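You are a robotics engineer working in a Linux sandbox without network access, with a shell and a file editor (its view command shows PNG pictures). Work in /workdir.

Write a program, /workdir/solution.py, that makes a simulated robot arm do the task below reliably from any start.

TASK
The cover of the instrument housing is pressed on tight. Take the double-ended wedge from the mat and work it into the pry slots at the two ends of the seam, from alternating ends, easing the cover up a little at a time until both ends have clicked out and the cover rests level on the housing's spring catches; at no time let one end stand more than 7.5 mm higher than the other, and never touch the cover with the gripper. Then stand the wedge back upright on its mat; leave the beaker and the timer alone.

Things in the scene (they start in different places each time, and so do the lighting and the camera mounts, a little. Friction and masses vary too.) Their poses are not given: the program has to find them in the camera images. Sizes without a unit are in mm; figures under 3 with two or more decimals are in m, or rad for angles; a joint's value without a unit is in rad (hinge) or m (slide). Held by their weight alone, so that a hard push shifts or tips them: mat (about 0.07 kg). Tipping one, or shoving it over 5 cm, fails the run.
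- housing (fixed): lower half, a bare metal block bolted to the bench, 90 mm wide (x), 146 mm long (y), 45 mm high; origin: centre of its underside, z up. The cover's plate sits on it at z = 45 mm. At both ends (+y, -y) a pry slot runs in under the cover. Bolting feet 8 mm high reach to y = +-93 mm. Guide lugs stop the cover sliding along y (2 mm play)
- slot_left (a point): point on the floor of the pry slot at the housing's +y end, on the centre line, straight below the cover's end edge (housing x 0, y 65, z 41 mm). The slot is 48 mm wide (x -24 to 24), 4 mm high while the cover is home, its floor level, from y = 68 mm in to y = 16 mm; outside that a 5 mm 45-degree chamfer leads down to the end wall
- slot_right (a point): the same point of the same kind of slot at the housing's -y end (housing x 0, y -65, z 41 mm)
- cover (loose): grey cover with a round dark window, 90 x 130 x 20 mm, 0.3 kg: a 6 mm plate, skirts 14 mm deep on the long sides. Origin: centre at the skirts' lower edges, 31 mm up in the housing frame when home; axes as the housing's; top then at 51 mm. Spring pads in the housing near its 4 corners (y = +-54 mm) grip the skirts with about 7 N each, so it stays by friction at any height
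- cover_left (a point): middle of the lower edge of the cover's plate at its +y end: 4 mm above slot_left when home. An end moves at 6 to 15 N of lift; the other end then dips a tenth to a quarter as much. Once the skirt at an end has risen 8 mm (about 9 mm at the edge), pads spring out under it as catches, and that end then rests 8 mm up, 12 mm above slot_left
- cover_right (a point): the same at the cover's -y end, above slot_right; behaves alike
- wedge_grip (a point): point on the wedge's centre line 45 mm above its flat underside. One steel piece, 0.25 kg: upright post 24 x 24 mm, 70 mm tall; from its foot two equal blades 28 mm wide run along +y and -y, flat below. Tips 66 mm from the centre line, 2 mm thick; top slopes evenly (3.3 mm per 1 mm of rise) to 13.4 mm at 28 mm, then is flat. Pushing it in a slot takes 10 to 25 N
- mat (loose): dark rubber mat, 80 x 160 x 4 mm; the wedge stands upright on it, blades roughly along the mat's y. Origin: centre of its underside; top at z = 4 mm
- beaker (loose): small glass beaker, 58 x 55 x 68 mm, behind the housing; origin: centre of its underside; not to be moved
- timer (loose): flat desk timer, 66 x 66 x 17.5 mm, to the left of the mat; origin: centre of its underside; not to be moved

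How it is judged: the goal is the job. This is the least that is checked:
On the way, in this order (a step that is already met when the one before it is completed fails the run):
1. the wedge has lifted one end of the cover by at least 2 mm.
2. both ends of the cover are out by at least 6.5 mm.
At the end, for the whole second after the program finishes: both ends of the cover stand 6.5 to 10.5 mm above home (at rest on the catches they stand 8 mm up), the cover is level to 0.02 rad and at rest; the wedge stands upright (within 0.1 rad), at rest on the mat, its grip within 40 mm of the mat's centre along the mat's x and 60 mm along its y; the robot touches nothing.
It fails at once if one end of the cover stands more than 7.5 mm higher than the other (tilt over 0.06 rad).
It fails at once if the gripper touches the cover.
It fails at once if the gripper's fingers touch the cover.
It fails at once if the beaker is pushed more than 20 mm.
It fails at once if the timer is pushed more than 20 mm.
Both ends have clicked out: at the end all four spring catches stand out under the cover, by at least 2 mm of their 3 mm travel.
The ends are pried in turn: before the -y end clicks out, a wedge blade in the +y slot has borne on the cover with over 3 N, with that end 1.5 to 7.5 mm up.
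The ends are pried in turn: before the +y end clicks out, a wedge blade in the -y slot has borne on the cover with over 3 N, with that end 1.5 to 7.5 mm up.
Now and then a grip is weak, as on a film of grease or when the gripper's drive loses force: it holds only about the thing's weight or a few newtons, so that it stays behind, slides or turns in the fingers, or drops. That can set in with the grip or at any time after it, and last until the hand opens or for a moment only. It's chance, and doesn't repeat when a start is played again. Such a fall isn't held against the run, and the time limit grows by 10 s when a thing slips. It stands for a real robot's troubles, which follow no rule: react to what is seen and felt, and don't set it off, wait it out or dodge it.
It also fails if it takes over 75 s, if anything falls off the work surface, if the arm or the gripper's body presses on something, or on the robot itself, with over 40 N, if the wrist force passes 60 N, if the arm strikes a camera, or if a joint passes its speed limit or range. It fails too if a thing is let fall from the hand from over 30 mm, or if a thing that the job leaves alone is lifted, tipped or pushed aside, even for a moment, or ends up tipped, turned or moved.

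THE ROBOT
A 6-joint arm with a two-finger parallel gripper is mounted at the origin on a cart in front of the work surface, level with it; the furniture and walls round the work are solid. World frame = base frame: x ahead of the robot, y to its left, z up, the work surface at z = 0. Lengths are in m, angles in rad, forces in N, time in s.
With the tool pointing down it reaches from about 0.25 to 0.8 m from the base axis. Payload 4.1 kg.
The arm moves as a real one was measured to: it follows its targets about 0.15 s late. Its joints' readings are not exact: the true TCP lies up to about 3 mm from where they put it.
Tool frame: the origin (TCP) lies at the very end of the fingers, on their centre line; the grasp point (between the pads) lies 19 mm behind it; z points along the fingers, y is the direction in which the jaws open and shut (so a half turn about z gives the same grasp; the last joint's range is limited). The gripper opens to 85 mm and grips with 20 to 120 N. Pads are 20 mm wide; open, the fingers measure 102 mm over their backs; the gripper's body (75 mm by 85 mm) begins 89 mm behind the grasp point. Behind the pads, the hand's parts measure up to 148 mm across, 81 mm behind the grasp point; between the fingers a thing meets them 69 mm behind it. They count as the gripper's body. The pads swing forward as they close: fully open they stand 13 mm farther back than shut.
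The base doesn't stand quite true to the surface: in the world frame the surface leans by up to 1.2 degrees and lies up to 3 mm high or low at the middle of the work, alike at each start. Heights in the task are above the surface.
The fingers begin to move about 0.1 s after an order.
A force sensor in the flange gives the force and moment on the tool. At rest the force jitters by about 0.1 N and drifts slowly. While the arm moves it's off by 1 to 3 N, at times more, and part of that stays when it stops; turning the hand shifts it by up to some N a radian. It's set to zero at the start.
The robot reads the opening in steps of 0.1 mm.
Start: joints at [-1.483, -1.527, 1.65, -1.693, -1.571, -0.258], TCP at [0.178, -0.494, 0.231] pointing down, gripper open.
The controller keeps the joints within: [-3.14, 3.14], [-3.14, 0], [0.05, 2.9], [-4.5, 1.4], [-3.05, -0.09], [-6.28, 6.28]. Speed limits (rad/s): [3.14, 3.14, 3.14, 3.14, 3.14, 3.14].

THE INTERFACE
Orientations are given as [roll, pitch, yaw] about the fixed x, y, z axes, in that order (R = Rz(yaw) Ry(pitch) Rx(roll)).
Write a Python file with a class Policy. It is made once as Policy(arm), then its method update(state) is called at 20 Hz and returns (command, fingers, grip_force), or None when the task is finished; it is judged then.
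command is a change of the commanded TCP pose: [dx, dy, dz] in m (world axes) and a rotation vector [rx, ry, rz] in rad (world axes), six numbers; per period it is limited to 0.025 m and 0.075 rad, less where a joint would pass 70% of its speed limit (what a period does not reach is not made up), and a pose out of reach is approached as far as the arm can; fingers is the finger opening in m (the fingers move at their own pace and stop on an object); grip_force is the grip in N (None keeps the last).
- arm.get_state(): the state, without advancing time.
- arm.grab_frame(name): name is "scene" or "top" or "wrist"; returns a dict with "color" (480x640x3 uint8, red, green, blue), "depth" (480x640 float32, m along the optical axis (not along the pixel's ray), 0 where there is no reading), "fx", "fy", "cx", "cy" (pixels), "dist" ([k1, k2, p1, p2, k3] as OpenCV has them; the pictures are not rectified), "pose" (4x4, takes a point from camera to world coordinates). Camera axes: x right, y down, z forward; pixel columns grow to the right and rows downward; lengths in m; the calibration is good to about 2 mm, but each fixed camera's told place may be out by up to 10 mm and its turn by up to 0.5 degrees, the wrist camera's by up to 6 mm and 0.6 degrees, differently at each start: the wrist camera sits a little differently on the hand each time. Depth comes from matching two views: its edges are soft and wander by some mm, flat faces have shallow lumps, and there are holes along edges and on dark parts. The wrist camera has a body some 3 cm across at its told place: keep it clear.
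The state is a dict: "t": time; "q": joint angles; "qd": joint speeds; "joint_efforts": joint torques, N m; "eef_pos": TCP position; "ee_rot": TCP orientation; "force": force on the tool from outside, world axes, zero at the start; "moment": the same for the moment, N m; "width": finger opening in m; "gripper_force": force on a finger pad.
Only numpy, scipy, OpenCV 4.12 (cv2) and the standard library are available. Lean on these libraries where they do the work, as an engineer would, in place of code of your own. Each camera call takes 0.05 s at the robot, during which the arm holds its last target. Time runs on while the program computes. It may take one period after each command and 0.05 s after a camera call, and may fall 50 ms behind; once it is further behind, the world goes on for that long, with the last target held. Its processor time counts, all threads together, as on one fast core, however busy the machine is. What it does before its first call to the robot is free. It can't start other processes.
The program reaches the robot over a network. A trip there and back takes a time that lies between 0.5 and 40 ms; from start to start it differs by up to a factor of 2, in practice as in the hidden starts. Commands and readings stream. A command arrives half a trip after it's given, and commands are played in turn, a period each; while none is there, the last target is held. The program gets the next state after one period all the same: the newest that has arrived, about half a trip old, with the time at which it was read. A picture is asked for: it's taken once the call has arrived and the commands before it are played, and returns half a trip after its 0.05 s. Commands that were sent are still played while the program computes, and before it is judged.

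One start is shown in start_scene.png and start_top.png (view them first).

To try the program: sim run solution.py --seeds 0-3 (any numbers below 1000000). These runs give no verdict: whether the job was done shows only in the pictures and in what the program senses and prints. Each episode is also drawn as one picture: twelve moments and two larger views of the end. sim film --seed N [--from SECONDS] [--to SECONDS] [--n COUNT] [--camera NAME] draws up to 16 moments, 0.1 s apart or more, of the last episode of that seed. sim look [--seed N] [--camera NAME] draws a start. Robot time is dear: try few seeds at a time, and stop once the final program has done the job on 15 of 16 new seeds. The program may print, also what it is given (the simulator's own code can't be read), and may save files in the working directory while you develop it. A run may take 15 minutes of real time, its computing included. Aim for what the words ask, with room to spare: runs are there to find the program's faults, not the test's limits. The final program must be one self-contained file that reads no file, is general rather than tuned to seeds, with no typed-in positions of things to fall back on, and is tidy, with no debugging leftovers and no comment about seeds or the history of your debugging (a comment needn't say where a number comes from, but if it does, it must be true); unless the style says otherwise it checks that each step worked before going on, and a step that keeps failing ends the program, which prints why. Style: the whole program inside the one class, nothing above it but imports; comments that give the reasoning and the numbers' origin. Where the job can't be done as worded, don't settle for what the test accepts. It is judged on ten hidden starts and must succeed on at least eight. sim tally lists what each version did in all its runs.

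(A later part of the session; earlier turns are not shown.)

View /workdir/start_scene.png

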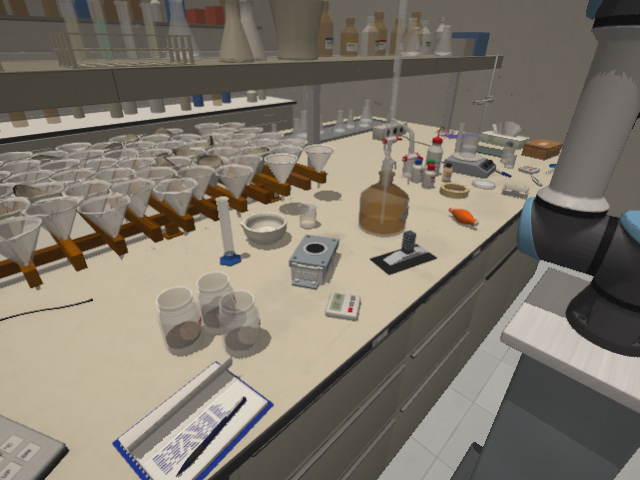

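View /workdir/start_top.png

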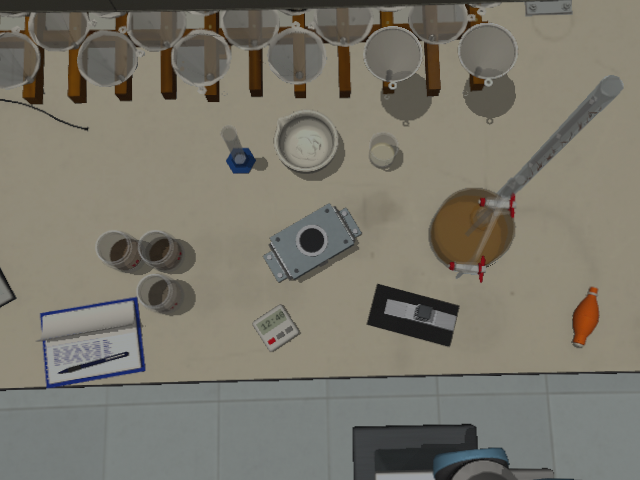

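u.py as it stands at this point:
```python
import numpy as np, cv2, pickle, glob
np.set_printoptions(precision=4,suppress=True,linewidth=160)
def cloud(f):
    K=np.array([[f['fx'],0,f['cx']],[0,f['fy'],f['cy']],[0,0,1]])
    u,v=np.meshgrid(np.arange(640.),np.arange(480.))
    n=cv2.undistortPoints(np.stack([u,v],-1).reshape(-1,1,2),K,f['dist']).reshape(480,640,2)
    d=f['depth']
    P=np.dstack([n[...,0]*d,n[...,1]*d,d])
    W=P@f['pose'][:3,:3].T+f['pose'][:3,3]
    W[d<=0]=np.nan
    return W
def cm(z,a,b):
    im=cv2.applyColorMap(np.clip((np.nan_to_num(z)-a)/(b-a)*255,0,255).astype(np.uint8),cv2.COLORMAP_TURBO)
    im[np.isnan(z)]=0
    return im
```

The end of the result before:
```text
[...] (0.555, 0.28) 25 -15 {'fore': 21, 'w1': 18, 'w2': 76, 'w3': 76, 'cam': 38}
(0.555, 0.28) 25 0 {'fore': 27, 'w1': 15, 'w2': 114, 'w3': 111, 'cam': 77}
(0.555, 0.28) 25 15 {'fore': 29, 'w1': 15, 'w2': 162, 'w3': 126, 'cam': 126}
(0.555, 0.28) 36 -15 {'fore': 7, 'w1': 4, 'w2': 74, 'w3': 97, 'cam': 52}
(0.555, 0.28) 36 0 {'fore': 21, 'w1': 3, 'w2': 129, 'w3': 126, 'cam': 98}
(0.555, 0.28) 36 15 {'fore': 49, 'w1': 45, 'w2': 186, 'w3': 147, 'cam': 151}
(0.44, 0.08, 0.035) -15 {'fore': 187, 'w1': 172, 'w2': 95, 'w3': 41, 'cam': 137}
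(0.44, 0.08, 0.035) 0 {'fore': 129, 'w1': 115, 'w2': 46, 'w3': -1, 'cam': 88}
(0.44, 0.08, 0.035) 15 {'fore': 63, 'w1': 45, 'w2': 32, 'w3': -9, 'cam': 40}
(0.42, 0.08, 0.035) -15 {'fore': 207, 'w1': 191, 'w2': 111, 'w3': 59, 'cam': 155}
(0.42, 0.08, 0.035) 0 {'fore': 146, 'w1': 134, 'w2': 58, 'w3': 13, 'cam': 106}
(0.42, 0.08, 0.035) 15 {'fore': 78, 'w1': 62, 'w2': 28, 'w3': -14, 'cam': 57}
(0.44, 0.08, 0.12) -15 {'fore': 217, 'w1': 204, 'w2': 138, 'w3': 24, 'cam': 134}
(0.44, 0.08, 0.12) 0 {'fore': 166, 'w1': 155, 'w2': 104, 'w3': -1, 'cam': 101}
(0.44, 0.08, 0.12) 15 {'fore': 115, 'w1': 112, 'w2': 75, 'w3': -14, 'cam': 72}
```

```bash
cd /workdir; cat > p1.py <<'E'
import numpy as np, pickle, time, cv2
from scipy.spatial.transform import Rotation as Ro
def cloud(f):
    K=np.array([[f['fx'],0,f['cx']],[0,f['fy'],f['cy']],[0,0,1]])
    u,v=np.meshgrid(np.arange(640.),np.arange(480.))
    n=cv2.undistortPoints(np.stack([u,v],-1).reshape(-1,1,2),K,f['dist']).reshape(480,640,2)
    d=f['depth'];P=np.dstack([n[...,0]*d,n[...,1]*d,d])
    W=P@f['pose'][:3,:3].T+f['pose'][:3,3];W[d<=0]=np.nan
    return W
def plane(W):
    P=W[::3,::3].reshape(-1,3);P=P[(abs(P[:,2])<.03)&(P[:,0]>.33)&(np.hypot(P[:,0],P[:,1])<.8)]
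    A=np.c_[P[:,:2],np.ones(len(P))];m=np.ones(len(P),bool)
    for t in (.01,.005,.003,.002):
        c=np.linalg.lstsq(A[m],P[m,2],rcond=None)[0];m=abs(A@c-P[:,2])<t
    return c
def blobs(W,m):
    n,l,s,_=cv2.connectedComponentsWithStats(m.astype(np.uint8))
    for i in range(1,n):
        if s[i,4]>60:
            P=W[l==i];P=P[np.isfinite(P[:,0])]
            if len(P)<30: continue
            (x,y),(a,b),an=cv2.minAreaRect(P[:,:2].astype(np.float32))
            if a>b:a,b,an=b,a,an+90
            yield np.array([x,y,np.median(P[:,2])]),a,b,np.radians((an+90)%180-90)
class Policy:
    def __init__(s, arm):
        s.arm=arm;s.g=s.run();s.log=[];s.fr={};s.w=.085;s.gf=100
    def update(s, st):
        s.st=st
        try: c=next(s.g)
        except StopIteration:
            pickle.dump((s.log,s.fr),open('d/p1_%d.pkl'%(time.time()*1000),'wb'));return None
        s.log.append(dict(st,cp=s.p.copy()));return c,s.w,s.gf
    def step(s,p,R):
        c=np.r_[p-s.p,(R*s.R.inv()).as_rotvec()];s.p=p.copy();s.R=R;yield c
    def wait(s,n):
        for _ in range(n): yield np.zeros(6)
    def move(s,p,R,T):
        p0,R0=s.p.copy(),s.R;r=(R*R0.inv()).as_rotvec();n=int(T*20)
        for i in range(1,n+1):
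            u=.5-.5*np.cos(np.pi*i/n);yield from s.step(p0+(p-p0)*u,Ro.from_rotvec(r*u)*R0)
    def snap(s,k,c='wrist'):
        s.fr[k]=s.arm.grab_frame(c);s.fr[k]['st']=s.st;return s.fr[k]
    def run(s):
        s.p=s.st['eef_pos'].copy();s.R=Ro.from_euler('xyz',s.st['ee_rot'])
        f=s.snap('top','top');W=cloud(f);c=plane(W);h=W[...,2]-W[...,0]*c[0]-W[...,1]*c[1]-c[2];print(c)
        H=[b for b in blobs(W,(h>.04)&(h<.062)) if .08<b[1]<.1 and .12<b[2]<.16][0]
        G=[b for b in blobs(W,(h>.055)&(h<.085)) if .015<b[1]<.035 and b[2]<.035 and b[0][0]<.47 and 0<b[0][1]<.2][0]
        print(H,G)
        down=lambda y:Ro.from_euler('z',y)*Ro.from_matrix(np.diag([-1,1,-1.]))
        g=G[0]
        yield from s.move(np.array([.36,.12,.15]),down(0),3.2)
        yield from s.move(np.array([H[0][0]+.06,H[0][1],.12]),down(0),1.3)
        yield from s.wait(7);print(s.p-s.st['eef_pos'],(s.R*Ro.from_euler('xyz',s.st['ee_rot']).inv()).as_rotvec())
        s.snap('h1');s.snap('h1s','scene')
        yield from s.move(np.array([g[0]-.005,g[1]+.02,.11]),down(0),1.3)
        yield from s.wait(7)
        f=s.snap('w1');W=cloud(f);c=plane(W);print(c);h=W[...,2]-W[...,0]*c[0]-W[...,1]*c[1]-c[2]
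        G=min(blobs(W,(h>.065)&(h<.085)),key=lambda b:np.linalg.norm(b[0]-g));print(G)
        g=G[0];yaw=(G[3]+np.pi/4)%(np.pi/2)-np.pi/4
        yield from s.move(g+[0,0,.01],down(yaw),.7)
        yield from s.wait(5);s.snap('w2');s.snap('w2s','scene')
        yield from s.move(g+[0,0,-.039],down(yaw),.8)
        yield from s.wait(5);s.snap('w3')
        s.w=0.;yield from s.wait(25);s.snap('w4')
        yield from s.move(s.p+[0,0,.07],s.R,.8);yield from s.wait(6);s.snap('w5')
        e=np.array([-np.sin(H[3]),np.cos(H[3]),0])
        yield from s.move(H[0]+e*.115+[0,0,.045],down(H[3]),1.8);yield from s.wait(6);s.snap('e1')
        for i in range(150):
            if i==5:f0=s.st['force'][2]
            if i>5 and s.st['force'][2]-f0>8:break
            yield from s.step(s.p-[0,0,.0003],s.R)
        yield from s.wait(10);s.snap('e2')
        yield from s.move(s.p+[0,0,.015],s.R,.5)
        yield from s.move(H[0]-e*.115+[0,0,.045],down(H[3]),1.8);yield from s.wait(6);s.snap('e3');s.snap('e3s','scene');s.snap('e3t','top')
E
sim run p1.py --seeds 0; cat > v.py <<'E'
from u import *
import sys
log,fr=pickle.load(open(sys.argv[1],'rb'))
ks=sys.argv[2:]
rows=[]
for k in ks:
    W=cloud(fr[k]);im=fr[k]['color'][...,::-1].copy();cv2.putText(im,k,(5,20),0,.7,(0,0,255),2);rows.append(np.vstack([im,cm(W[...,2],-.01,.13)]))
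cv2.imwrite('m.png',np.hstack(rows))
E
python3 v.py d/p1_* h1 w1 w3; cp m.png m2.png;  python3 v.py d/p1_* w5 e2 e3
```

View /workdir/m2.png

View /workdir/m.png

```text
seed 0: ran (21.25 s, 0.43 s of it while the program computed)
  peaks (forces smoothed over 0.04 s; joint_speed as a share of its limit): {'wrist_N': 16.86, 'joint_speed': 0.58}
  printed:
    [-0.0021021   0.0149106   0.00424878]
    (array([0.58173752, 0.25115597, 0.05709904]), 0.09244382381439209, 0.13980719447135925, np.float64(0.26213949011510934)) (array([0.44373903, 0.12093113, 0.07501215]), 0.025235867127776146, 0.026167362928390503, np.float64(1.0721918506592094))
    [1.69201068e-04 8.68049331e-05 4.08576656e-05] [ 1.73674213e-06 -5.69124509e-05  1.93466447e-05]
    [ 0.00481089 -0.0003657   0.00050266]
    (array([0.44287843, 0.12037481, 0.07616846]), 0.02451798878610134, 0.026189865544438362, np.float64(1.0451120297469567))
seed 0 drawn, picture: /workdir/pics/film_3_0.png
1 run
```

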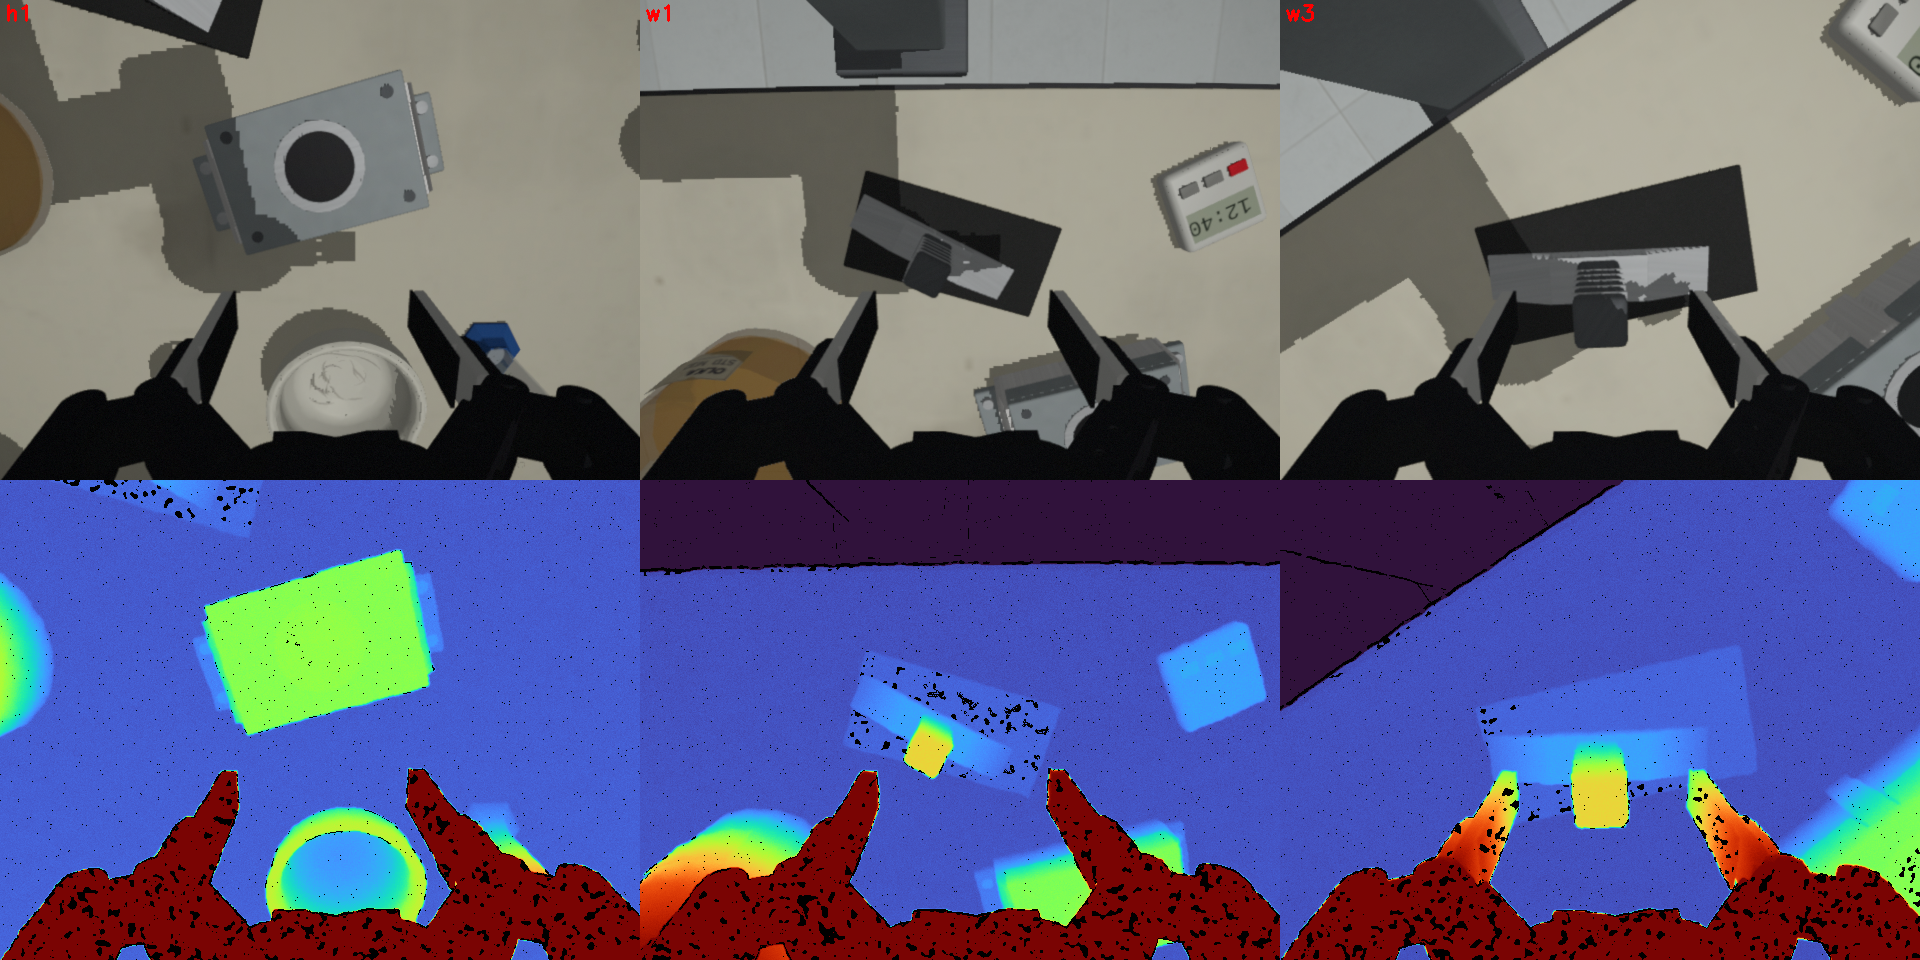

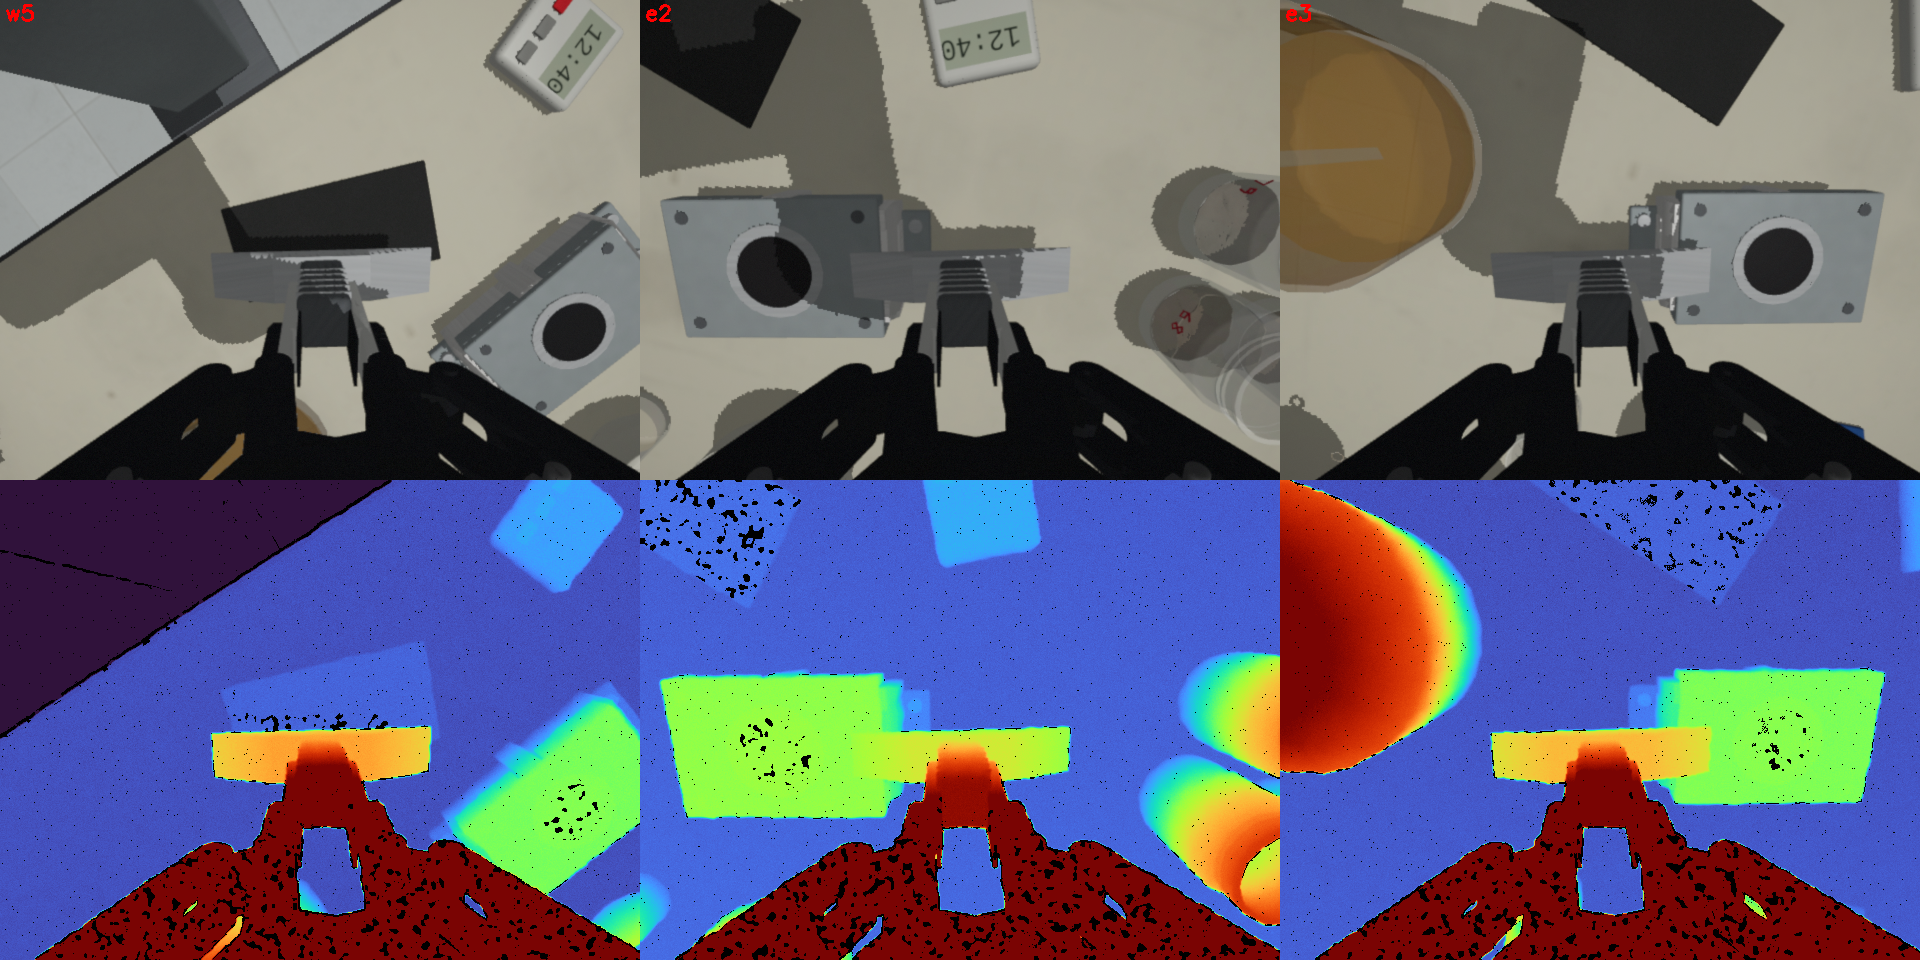

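```bash
cd /workdir; cat > a1.py <<'E'
from u import *
from p1 import plane
from scipy.spatial.transform import Rotation as Ro
log,fr=pickle.load(open(glob.glob('d/p1_*')[0],'rb'))
for l in log:
    if 9.0<l['t']<10.9 or 14.5<l['t']<18.2: print('%.2f'%l['t'],l['eef_pos']*1000,(l['cp']-l['eef_pos'])[2].round(5)*1000,l['force'].round(1),l['moment'].round(2),round(l['width'],4),round(l['gripper_force'],1))
o=[]
for k in ('h1','w1','w3','w5','e1','e2','e3','top'):
    W=cloud(fr[k]);c=plane(W);print(k,c,c@[.55,.25,1]);h=W[...,2]-W[...,0]*c[0]-W[...,1]*c[1]-c[2]
    if k in('e2','e3'): o.append(np.vstack([cm(h,-.002,.002),cm(h,.049,.053)]))
cv2.imwrite('m.png',np.hstack(o+[np.vstack([fr['e3s']['color'][...,::-1],fr['e3t']['color'][...,::-1]])]))
E
python3 a1.py
```

View /workdir/m.png

```text
9.05 [442.8132 120.3672  40.4867] -3.32 [  1.5 -13.   -0.2] [-0.43 -0.06  0.1 ] 0.085 0.0
9.10 [442.8112 120.3651  39.0198] -1.85 [  1.7 -12.4  -0.2] [-0.43 -0.07  0.1 ] 0.085 0.0
9.15 [442.7769 120.3662  38.0969] -0.93 [  2.1 -12.5   0.1] [-0.42 -0.07  0.1 ] 0.085 0.0
9.20 [442.8084 120.3742  37.6379] -0.47 [  2.1 -12.6   0.2] [-0.43 -0.07  0.11] 0.085 0.0
9.25 [442.8436 120.3715  37.4114] -0.24000000000000002 [  1.9 -12.4   0.5] [-0.43 -0.08  0.1 ] 0.085 0.0
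9.37 [442.869  120.367   37.2261] -0.060000000000000005 [  2.3 -12.5   0.3] [-0.43 -0.08  0.1 ] 0.085 0.0
9.42 [442.8777 120.363   37.1996] -0.030000000000000002 [  2.1 -12.4   0.3] [-0.43 -0.07  0.1 ] 0.085 0.0
9.47 [442.8876 120.3717  37.1929] -0.02 [  2.1 -12.6   0.3] [-0.42 -0.08  0.1 ] 0.0815 0.0
9.52 [442.8811 120.3704  37.1827] -0.01 [  2.  -12.6   0.1] [-0.44 -0.08  0.1 ] 0.0741 0.0
9.57 [442.8766 120.3758  37.1722] -0.0 [  2.1 -12.4   0.5] [-0.43 -0.08  0.09] 0.0665 0.0
9.62 [442.8864 120.3844  37.1758] -0.01 [  2.1 -12.5   0.3] [-0.43 -0.08  0.09] 0.0591 0.0
9.67 [442.8841 120.3703  37.1761] -0.01 [  1.7 -12.6   0.2] [-0.43 -0.08  0.1 ] 0.0516 0.0
9.72 [442.8772 120.3631  37.1712] -0.0 [  2.  -12.5   0.4] [-0.44 -0.08  0.1 ] 0.0441 0.0
9.77 [442.8839 120.3666  37.1761] -0.01 [  1.8 -12.4   0.5] [-0.42 -0.08  0.1 ] 0.0365 0.0
9.82 [442.8722 120.3722  37.17  ] -0.0 [  2.1 -12.4   0.3] [-0.43 -0.08  0.1 ] 0.0291 0.0
9.87 [443.0169 120.1292  37.3484] -0.18000000000000002 [ -6.6 -18.3  20.3] [-1.46  2.21  0.6 ] 0.0223 49.2
9.92 [443.2352 120.1621  37.7452] -0.58 [ -4.1 -15.3  13.8] [-1.03  1.58  0.33] 0.0203 98.0
9.97 [443.2019 120.16    37.7331] -0.5599999999999999 [ -3.9 -15.5  13.8] [-1.03  1.49  0.35] 0.0203 98.0
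10.02 [443.205  120.1741  37.7473] -0.58 [ -3.9 -15.5  14.2] [-1.03  1.48  0.34] 0.0203 97.9
10.07 [443.2035 120.1705  37.7489] -0.58 [ -3.7 -15.6  14.1] [-1.02  1.47  0.35] 0.0203 97.9
10.12 [443.2124 120.1792  37.755 ] -0.5900000000000001 [ -3.4 -15.5  14.1] [-1.03  1.49  0.35] 0.0203 97.9
10.17 [443.1985 120.1675  37.7387] -0.57 [ -3.9 -15.4  14.1] [-1.02  1.49  0.35] 0.0203 97.9
10.22 [443.2052 120.1673  37.7504] -0.58 [ -3.7 -15.5  14. ] [-1.03  1.48  0.35] 0.0203 97.9
10.27 [443.206  120.1762  37.7395] -0.57 [ -3.6 -15.2  13.8] [-1.03  1.47  0.34] 0.0203 97.9
10.32 [443.2021 120.1742  37.7436] -0.58 [ -3.7 -15.6  13.9] [-1.03  1.47  0.34] 0.0203 97.9
10.37 [443.202  120.1689  37.7383] -0.57 [ -3.9 -15.3  14.1] [-1.02  1.48  0.34] 0.0203 97.9
10.42 [443.2095 120.174   37.746 ] -0.58 [ -3.8 -15.5  14.2] [-1.03  1.48  0.34] 0.0203 97.9
10.47 [443.199  120.1706  37.7331] -0.5599999999999999 [ -3.5 -15.2  14.2] [-1.02  1.48  0.35] 0.0203 97.9
10.52 [443.2037 120.1779  37.7489] -0.58 [ -3.6 -15.3  13.9] [-1.02  1.48  0.35] 0.0203 97.9
10.57 [443.1949 120.1729  37.7427] 0.1 [ -3.8 -15.6  13.9] [-1.02  1.48  0.35] 0.0203 97.9
10.68 [443.211  120.1739  37.7513] 2.0799999999999996 [ -3.5 -15.2  14. ] [-1.02  1.47  0.35] 0.0203 97.9
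10.73 [443.1623 120.1866  37.7655] 5.3 [ -2.2 -15.1   9.6] [-0.94  1.03  0.32] 0.0203 97.7
10.78 [442.9992 120.2863  37.9238] 9.5 [  2.3 -12.6  -2. ] [-0.34 -0.3   0.08] 0.0202 98.0
10.83 [442.6622 120.3681  38.6612] 14.059999999999999 [  1.7 -12.7  -3.3] [-0.43 -0.06  0.11] 0.0202 98.0
10.88 [442.5629 120.3623  40.5498] 18.22 [  1.9 -12.4  -3.1] [-0.42 -0.08  0.1 ] 0.0202 98.1
14.53 [551.7708 362.1645  99.4694] -0.9700000000000001 [ 5.  -8.5 -2.2] [-0.27 -0.19  0.05] 0.0202 98.1
14.57 [551.7654 362.1664  99.179 ] -0.98 [ 5.1 -8.7 -2.3] [-0.29 -0.2   0.05] 0.0202 98.1
14.62 [551.7712 362.1483  98.8555] -0.9600000000000001 [ 5.  -8.8 -2.7] [-0.28 -0.2   0.05] 0.0202 98.1
14.68 [551.7828 362.1526  98.5742] -0.98 [ 5.2 -8.4 -2.7] [-0.28 -0.2   0.05] 0.0202 98.1
14.72 [551.7682 362.1631  98.2641] -0.9700000000000001 [ 5.  -8.6 -2.6] [-0.28 -0.2   0.04] 0.0202 98.1
14.78 [551.7794 362.1552  97.9739] -0.9700000000000001 [ 5.3 -8.4 -2.5] [-0.27 -0.21  0.05] 0.0202 98.1
14.82 [551.7825 362.1564  97.6717] -0.9700000000000001 [ 5.1 -8.3 -2.4] [-0.28 -0.2   0.05] 0.0202 98.1
14.88 [551.7691 362.1511  97.3637] -0.9600000000000001 [ 5.2 -8.6 -2.6] [-0.28 -0.21  0.06] 0.0202 98.1
14.93 [551.7667 362.1625  97.0804] -0.98 [ 5.4 -8.6 -2.7] [-0.28 -0.2   0.06] 0.0202 98.1
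14.97 [551.7806 362.1517  96.7761] -0.98 [ 5.1 -8.3 -2.5] [-0.28 -0.2   0.05] 0.0202 98.1
15.03 [551.78   362.1554  96.4696] -0.9700000000000001 [ 5.  -8.5 -2.4] [-0.27 -0.2   0.06] 0.0202 98.1
15.07 [551.7657 362.1665  96.1686] -0.9700000000000001 [ 5.1 -8.4 -2.2] [-0.29 -0.19  0.06] 0.0202 98.1
15.12 [551.7704 362.16    95.8622] -0.9600000000000001 [ 4.8 -8.3 -2.2] [-0.28 -0.2   0.05] 0.0202 98.1
15.18 [551.7719 362.1606  95.579 ] -0.98 [ 5.  -8.4 -2.1] [-0.28 -0.2   0.05] 0.0202 98.1
15.22 [551.7754 362.1619  95.2739] -0.9700000000000001 [ 5.  -8.3 -1.9] [-0.28 -0.19  0.05] 0.0202 98.1
15.28 [551.789  362.1634  94.9909] -0.99 [ 5.2 -8.6 -2.3] [-0.28 -0.2   0.04] 0.0202 98.1
15.32 [551.767  362.1586  94.6589] -0.9600000000000001 [ 5.1 -8.4 -2.4] [-0.28 -0.21  0.05] 0.0202 98.1
15.38 [551.7675 362.1545  94.367 ] -0.9700000000000001 [ 5.2 -8.6 -2.4] [-0.29 -0.2   0.05] 0.0202 98.1
15.43 [551.7743 362.1572  94.0786] -0.98 [ 5.4 -8.5 -2.2] [-0.28 -0.2   0.06] 0.0202 98.1
15.47 [551.7634 362.1656  93.7791] -0.98 [ 5.  -8.6 -2.6] [-0.28 -0.19  0.05] 0.0202 98.1
15.53 [551.7733 362.1488  93.4697] -0.9700000000000001 [ 4.8 -8.6 -2.6] [-0.29 -0.2   0.05] 0.0202 98.1
15.57 [551.7666 362.1628  93.1836] -0.98 [ 5.1 -8.8 -2.1] [-0.29 -0.21  0.06] 0.0202 98.1
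15.62 [551.7639 362.1657  92.8666] -0.9700000000000001 [ 5.7 -8.2 -2.5] [-0.29 -0.21  0.05] 0.0202 98.1
15.68 [551.768  362.159   92.5837] -0.98 [ 5.8 -8.5 -2.4] [-0.28 -0.21  0.05] 0.0202 98.1
15.72 [551.7748 362.1617  92.2735] -0.9700000000000001 [ 5.6 -8.3 -2.3] [-0.28 -0.22  0.06] 0.0202 98.1
15.78 [551.775  362.1575  91.9711] -0.9700000000000001 [ 5.4 -8.1 -2.7] [-0.28 -0.22  0.05] 0.0202 98.1
15.82 [551.772  362.1483  91.6717] -0.9700000000000001 [ 5.2 -8.2 -2.6] [-0.27 -0.2   0.05] 0.0202 98.1
15.88 [551.7732 362.1607  91.3725] -0.9700000000000001 [ 5.2 -8.3 -2.2] [-0.28 -0.2   0.06] 0.0202 98.1
15.93 [551.7864 362.1496  91.0736] -0.9700000000000001 [ 5.2 -8.  -2.8] [-0.27 -0.2   0.04] 0.0202 98.1
15.97 [551.7643 362.1619  90.769 ] -0.9700000000000001 [ 5.  -7.7 -2.4] [-0.27 -0.21  0.05] 0.0202 98.1
16.02 [551.7802 362.1515  90.4821] -0.98 [ 5.4 -8.4 -2.2] [-0.27 -0.21  0.05] 0.0202 98.1
16.07 [551.7656 362.1581  90.1632] -0.9600000000000001 [ 5.2 -8.1 -2.2] [-0.27 -0.21  0.05] 0.0202 98.1
16.12 [551.7807 362.1601  89.8788] -0.98 [ 5.4 -8.1 -2.6] [-0.27 -0.2   0.06] 0.0202 98.1
16.18 [551.7619 362.1527  89.5642] -0.9700000000000001 [ 5.1 -8.2 -2.3] [-0.27 -0.2   0.06] 0.0202 98.1
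16.23 [551.7724 362.1608  89.2755] -0.98 [ 5.3 -8.2 -2.5] [-0.29 -0.2   0.05] 0.0202 98.1
16.27 [551.7601 362.1559  88.9522] -0.95 [ 5.2 -8.3 -2.1] [-0.27 -0.2   0.06] 0.0202 98.1
16.32 [551.7707 362.1804  88.6924] -0.99 [ 4.3 -7.7  0.2] [-0.19 -0.04  0.03] 0.0202 98.5
16.38 [551.8349 362.2387  88.5812] -1.1800000000000002 [ 3.2 -8.   2.2] [-0.35  0.24 -0.02] 0.0202 98.7
16.43 [551.8642 362.296   88.4641] -1.3699999999999999 [ 2.4 -7.6  4.8] [-0.43  0.5  -0.06] 0.0202 98.9
16.48 [551.8911 362.3647  88.3669] -1.27 [ 1.7 -7.3  6.9] [-0.52  0.75 -0.1 ] 0.0202 99.1
16.52 [551.9212 362.4222  88.2576] -1.16 [ 0.8 -7.3  9.5] [-0.61  1.01 -0.13] 0.0202 99.3
16.57 [551.9622 362.4675  88.1866] -1.09 [ 0.1 -7.5 11. ] [-0.68  1.23 -0.16] 0.0202 99.5
16.62 [551.9771 362.4944  88.1506] -1.05 [-0.1 -7.5 11.8] [-0.74  1.3  -0.18] 0.0202 99.5
16.68 [551.9922 362.5091  88.1279] -1.03 [-0.3 -7.5 12.4] [-0.77  1.37 -0.19] 0.0202 99.6
16.73 [551.9961 362.523   88.1199] -1.02 [-0.4 -7.4 12.3] [-0.78  1.39 -0.19] 0.0202 99.6
16.77 [552.0142 362.5301  88.1337] -1.03 [-0.5 -7.5 12.6] [-0.79  1.41 -0.19] 0.0202 99.6
16.82 [551.9931 362.5222  88.1118] -1.01 [-0.5 -7.7 12.6] [-0.79  1.41 -0.19] 0.0202 99.6
16.88 [552.0043 362.5183  88.1142] -1.02 [-0.5 -7.4 12.5] [-0.81  1.42 -0.19] 0.0202 99.6
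16.93 [551.9972 362.5318  88.1142] -1.02 [-0.4 -7.5 12.6] [-0.8   1.41 -0.19] 0.0202 99.6
16.98 [552.008  362.532   88.1287] -0.66 [-0.6 -7.6 12.6] [-0.81  1.41 -0.21] 0.0202 99.6
17.09 [552.0004 362.5207  88.1133] 0.42000000000000004 [-0.5 -7.6 12.8] [-0.8   1.42 -0.19] 0.0202 99.6
17.14 [552.0009 362.5209  88.1435] 2.0500000000000003 [-0.1 -7.3 11.7] [-0.76  1.34 -0.18] 0.0202 99.6
17.19 [551.9084 362.472   88.2104] 4.069999999999999 [ 0.8 -8.   8.6] [-0.73  1.07 -0.15] 0.0202 99.2
17.24 [551.8574 362.3576  88.5043] 6.09 [ 3.2 -8.7  1.9] [-0.64  0.4  -0.06] 0.0202 98.5
17.29 [551.744  362.213   89.0182] 7.9 [ 5.  -8.7 -3.2] [-0.29 -0.18  0.05] 0.0202 98.1
17.34 [551.7046 362.159   90.2214] 8.79 [ 5.3 -8.5 -3.4] [-0.28 -0.19  0.05] 0.0202 98.1
17.39 [551.7165 362.1593  91.9968] 8.67 [ 5.5 -8.7 -3.2] [-0.28 -0.21  0.06] 0.0202 98.1
17.44 [551.7435 362.1577  94.0217] 7.71 [ 5.  -8.8 -3.7] [-0.28 -0.2   0.05] 0.0202 98.1
17.49 [551.7725 362.1735  96.1117] 5.989999999999999 [ 5.3 -8.6 -3.6] [-0.28 -0.21  0.05] 0.0202 98.1
17.54 [551.8023 362.1726  97.9911] 4.11 [ 5.2 -8.1 -3.3] [-0.27 -0.2   0.04] 0.0202 98.1
17.59 [551.8315 362.1885  99.5359] 2.56 [ 5.  -7.9 -3.4] [-0.26 -0.19  0.05] 0.0202 98.1
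17.64 [551.8752 362.114  100.5833] 1.52 [ 5.3 -8.1 -3.4] [-0.25 -0.2   0.05] 0.0202 98.1
17.69 [551.9441 361.8653 101.2079] 0.8899999999999999 [ 4.8 -7.8 -3.3] [-0.22 -0.19  0.05] 0.0202 98.1
17.74 [552.0701 361.2106 101.4968] 0.6 [ 4.4 -7.7 -3. ] [-0.2  -0.17  0.05] 0.0202 98.1
17.79 [552.4077 359.9153 101.6571] 0.44 [ 4.8 -7.6 -2.9] [-0.19 -0.17  0.05] 0.0202 98.1
17.84 [552.9194 357.8878 101.7227] 0.38 [ 5.1 -7.  -2.8] [-0.18 -0.17  0.05] 0.0202 98.1
17.89 [553.6542 355.1172 101.7633] 0.34 [ 5.4 -6.6 -2.9] [-0.19 -0.19  0.05] 0.0202 98.1
17.94 [554.5637 351.5649 101.7348] 0.36000000000000004 [ 5.  -7.1 -2.3] [-0.19 -0.19  0.05] 0.0202 98.1
17.99 [555.7617 347.2996 101.7696] 0.33 [ 4.7 -6.8 -2.7] [-0.19 -0.18  0.05] 0.0202 98.1
18.04 [557.1294 342.2909 101.8014] 0.3 [ 5.  -7.4 -2.6] [-0.18 -0.19  0.05] 0.0202 98.1
18.09 [558.6881 336.5941 101.8105] 0.29 [ 4.3 -7.8 -2.3] [-0.2  -0.18  0.05] 0.0202 98.1
18.14 [560.4032 330.2485 101.8077] 0.29 [ 4.  -7.8 -2.6] [-0.2  -0.18  0.05] 0.0202 98.1
18.19 [562.2899 323.2973 101.8142] 0.27999999999999997 [ 4.1 -8.8 -3.1] [-0.22 -0.18  0.05] 0.0202 98.1
h1 [ 0.0053 -0.0002  0.0015] 0.004312826963261602
w1 [ 0.0048 -0.0004  0.0005] 0.003057224981284981
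w3 [0.0002 0.0001 0.0023] 0.002494451502152959
w5 [-0.0003  0.0001  0.0025] 0.0023593105241747772
e1 [ 0.0065 -0.0013  0.0029] 0.006158899987497083
e2 [ 0.0065 -0.0012  0.0027] 0.006018682247722961
e3 [ 0.0056 -0.     -0.0001] 0.00298215203563913
top [-0.0021  0.0149  0.0042] 0.0068202732656477486
```

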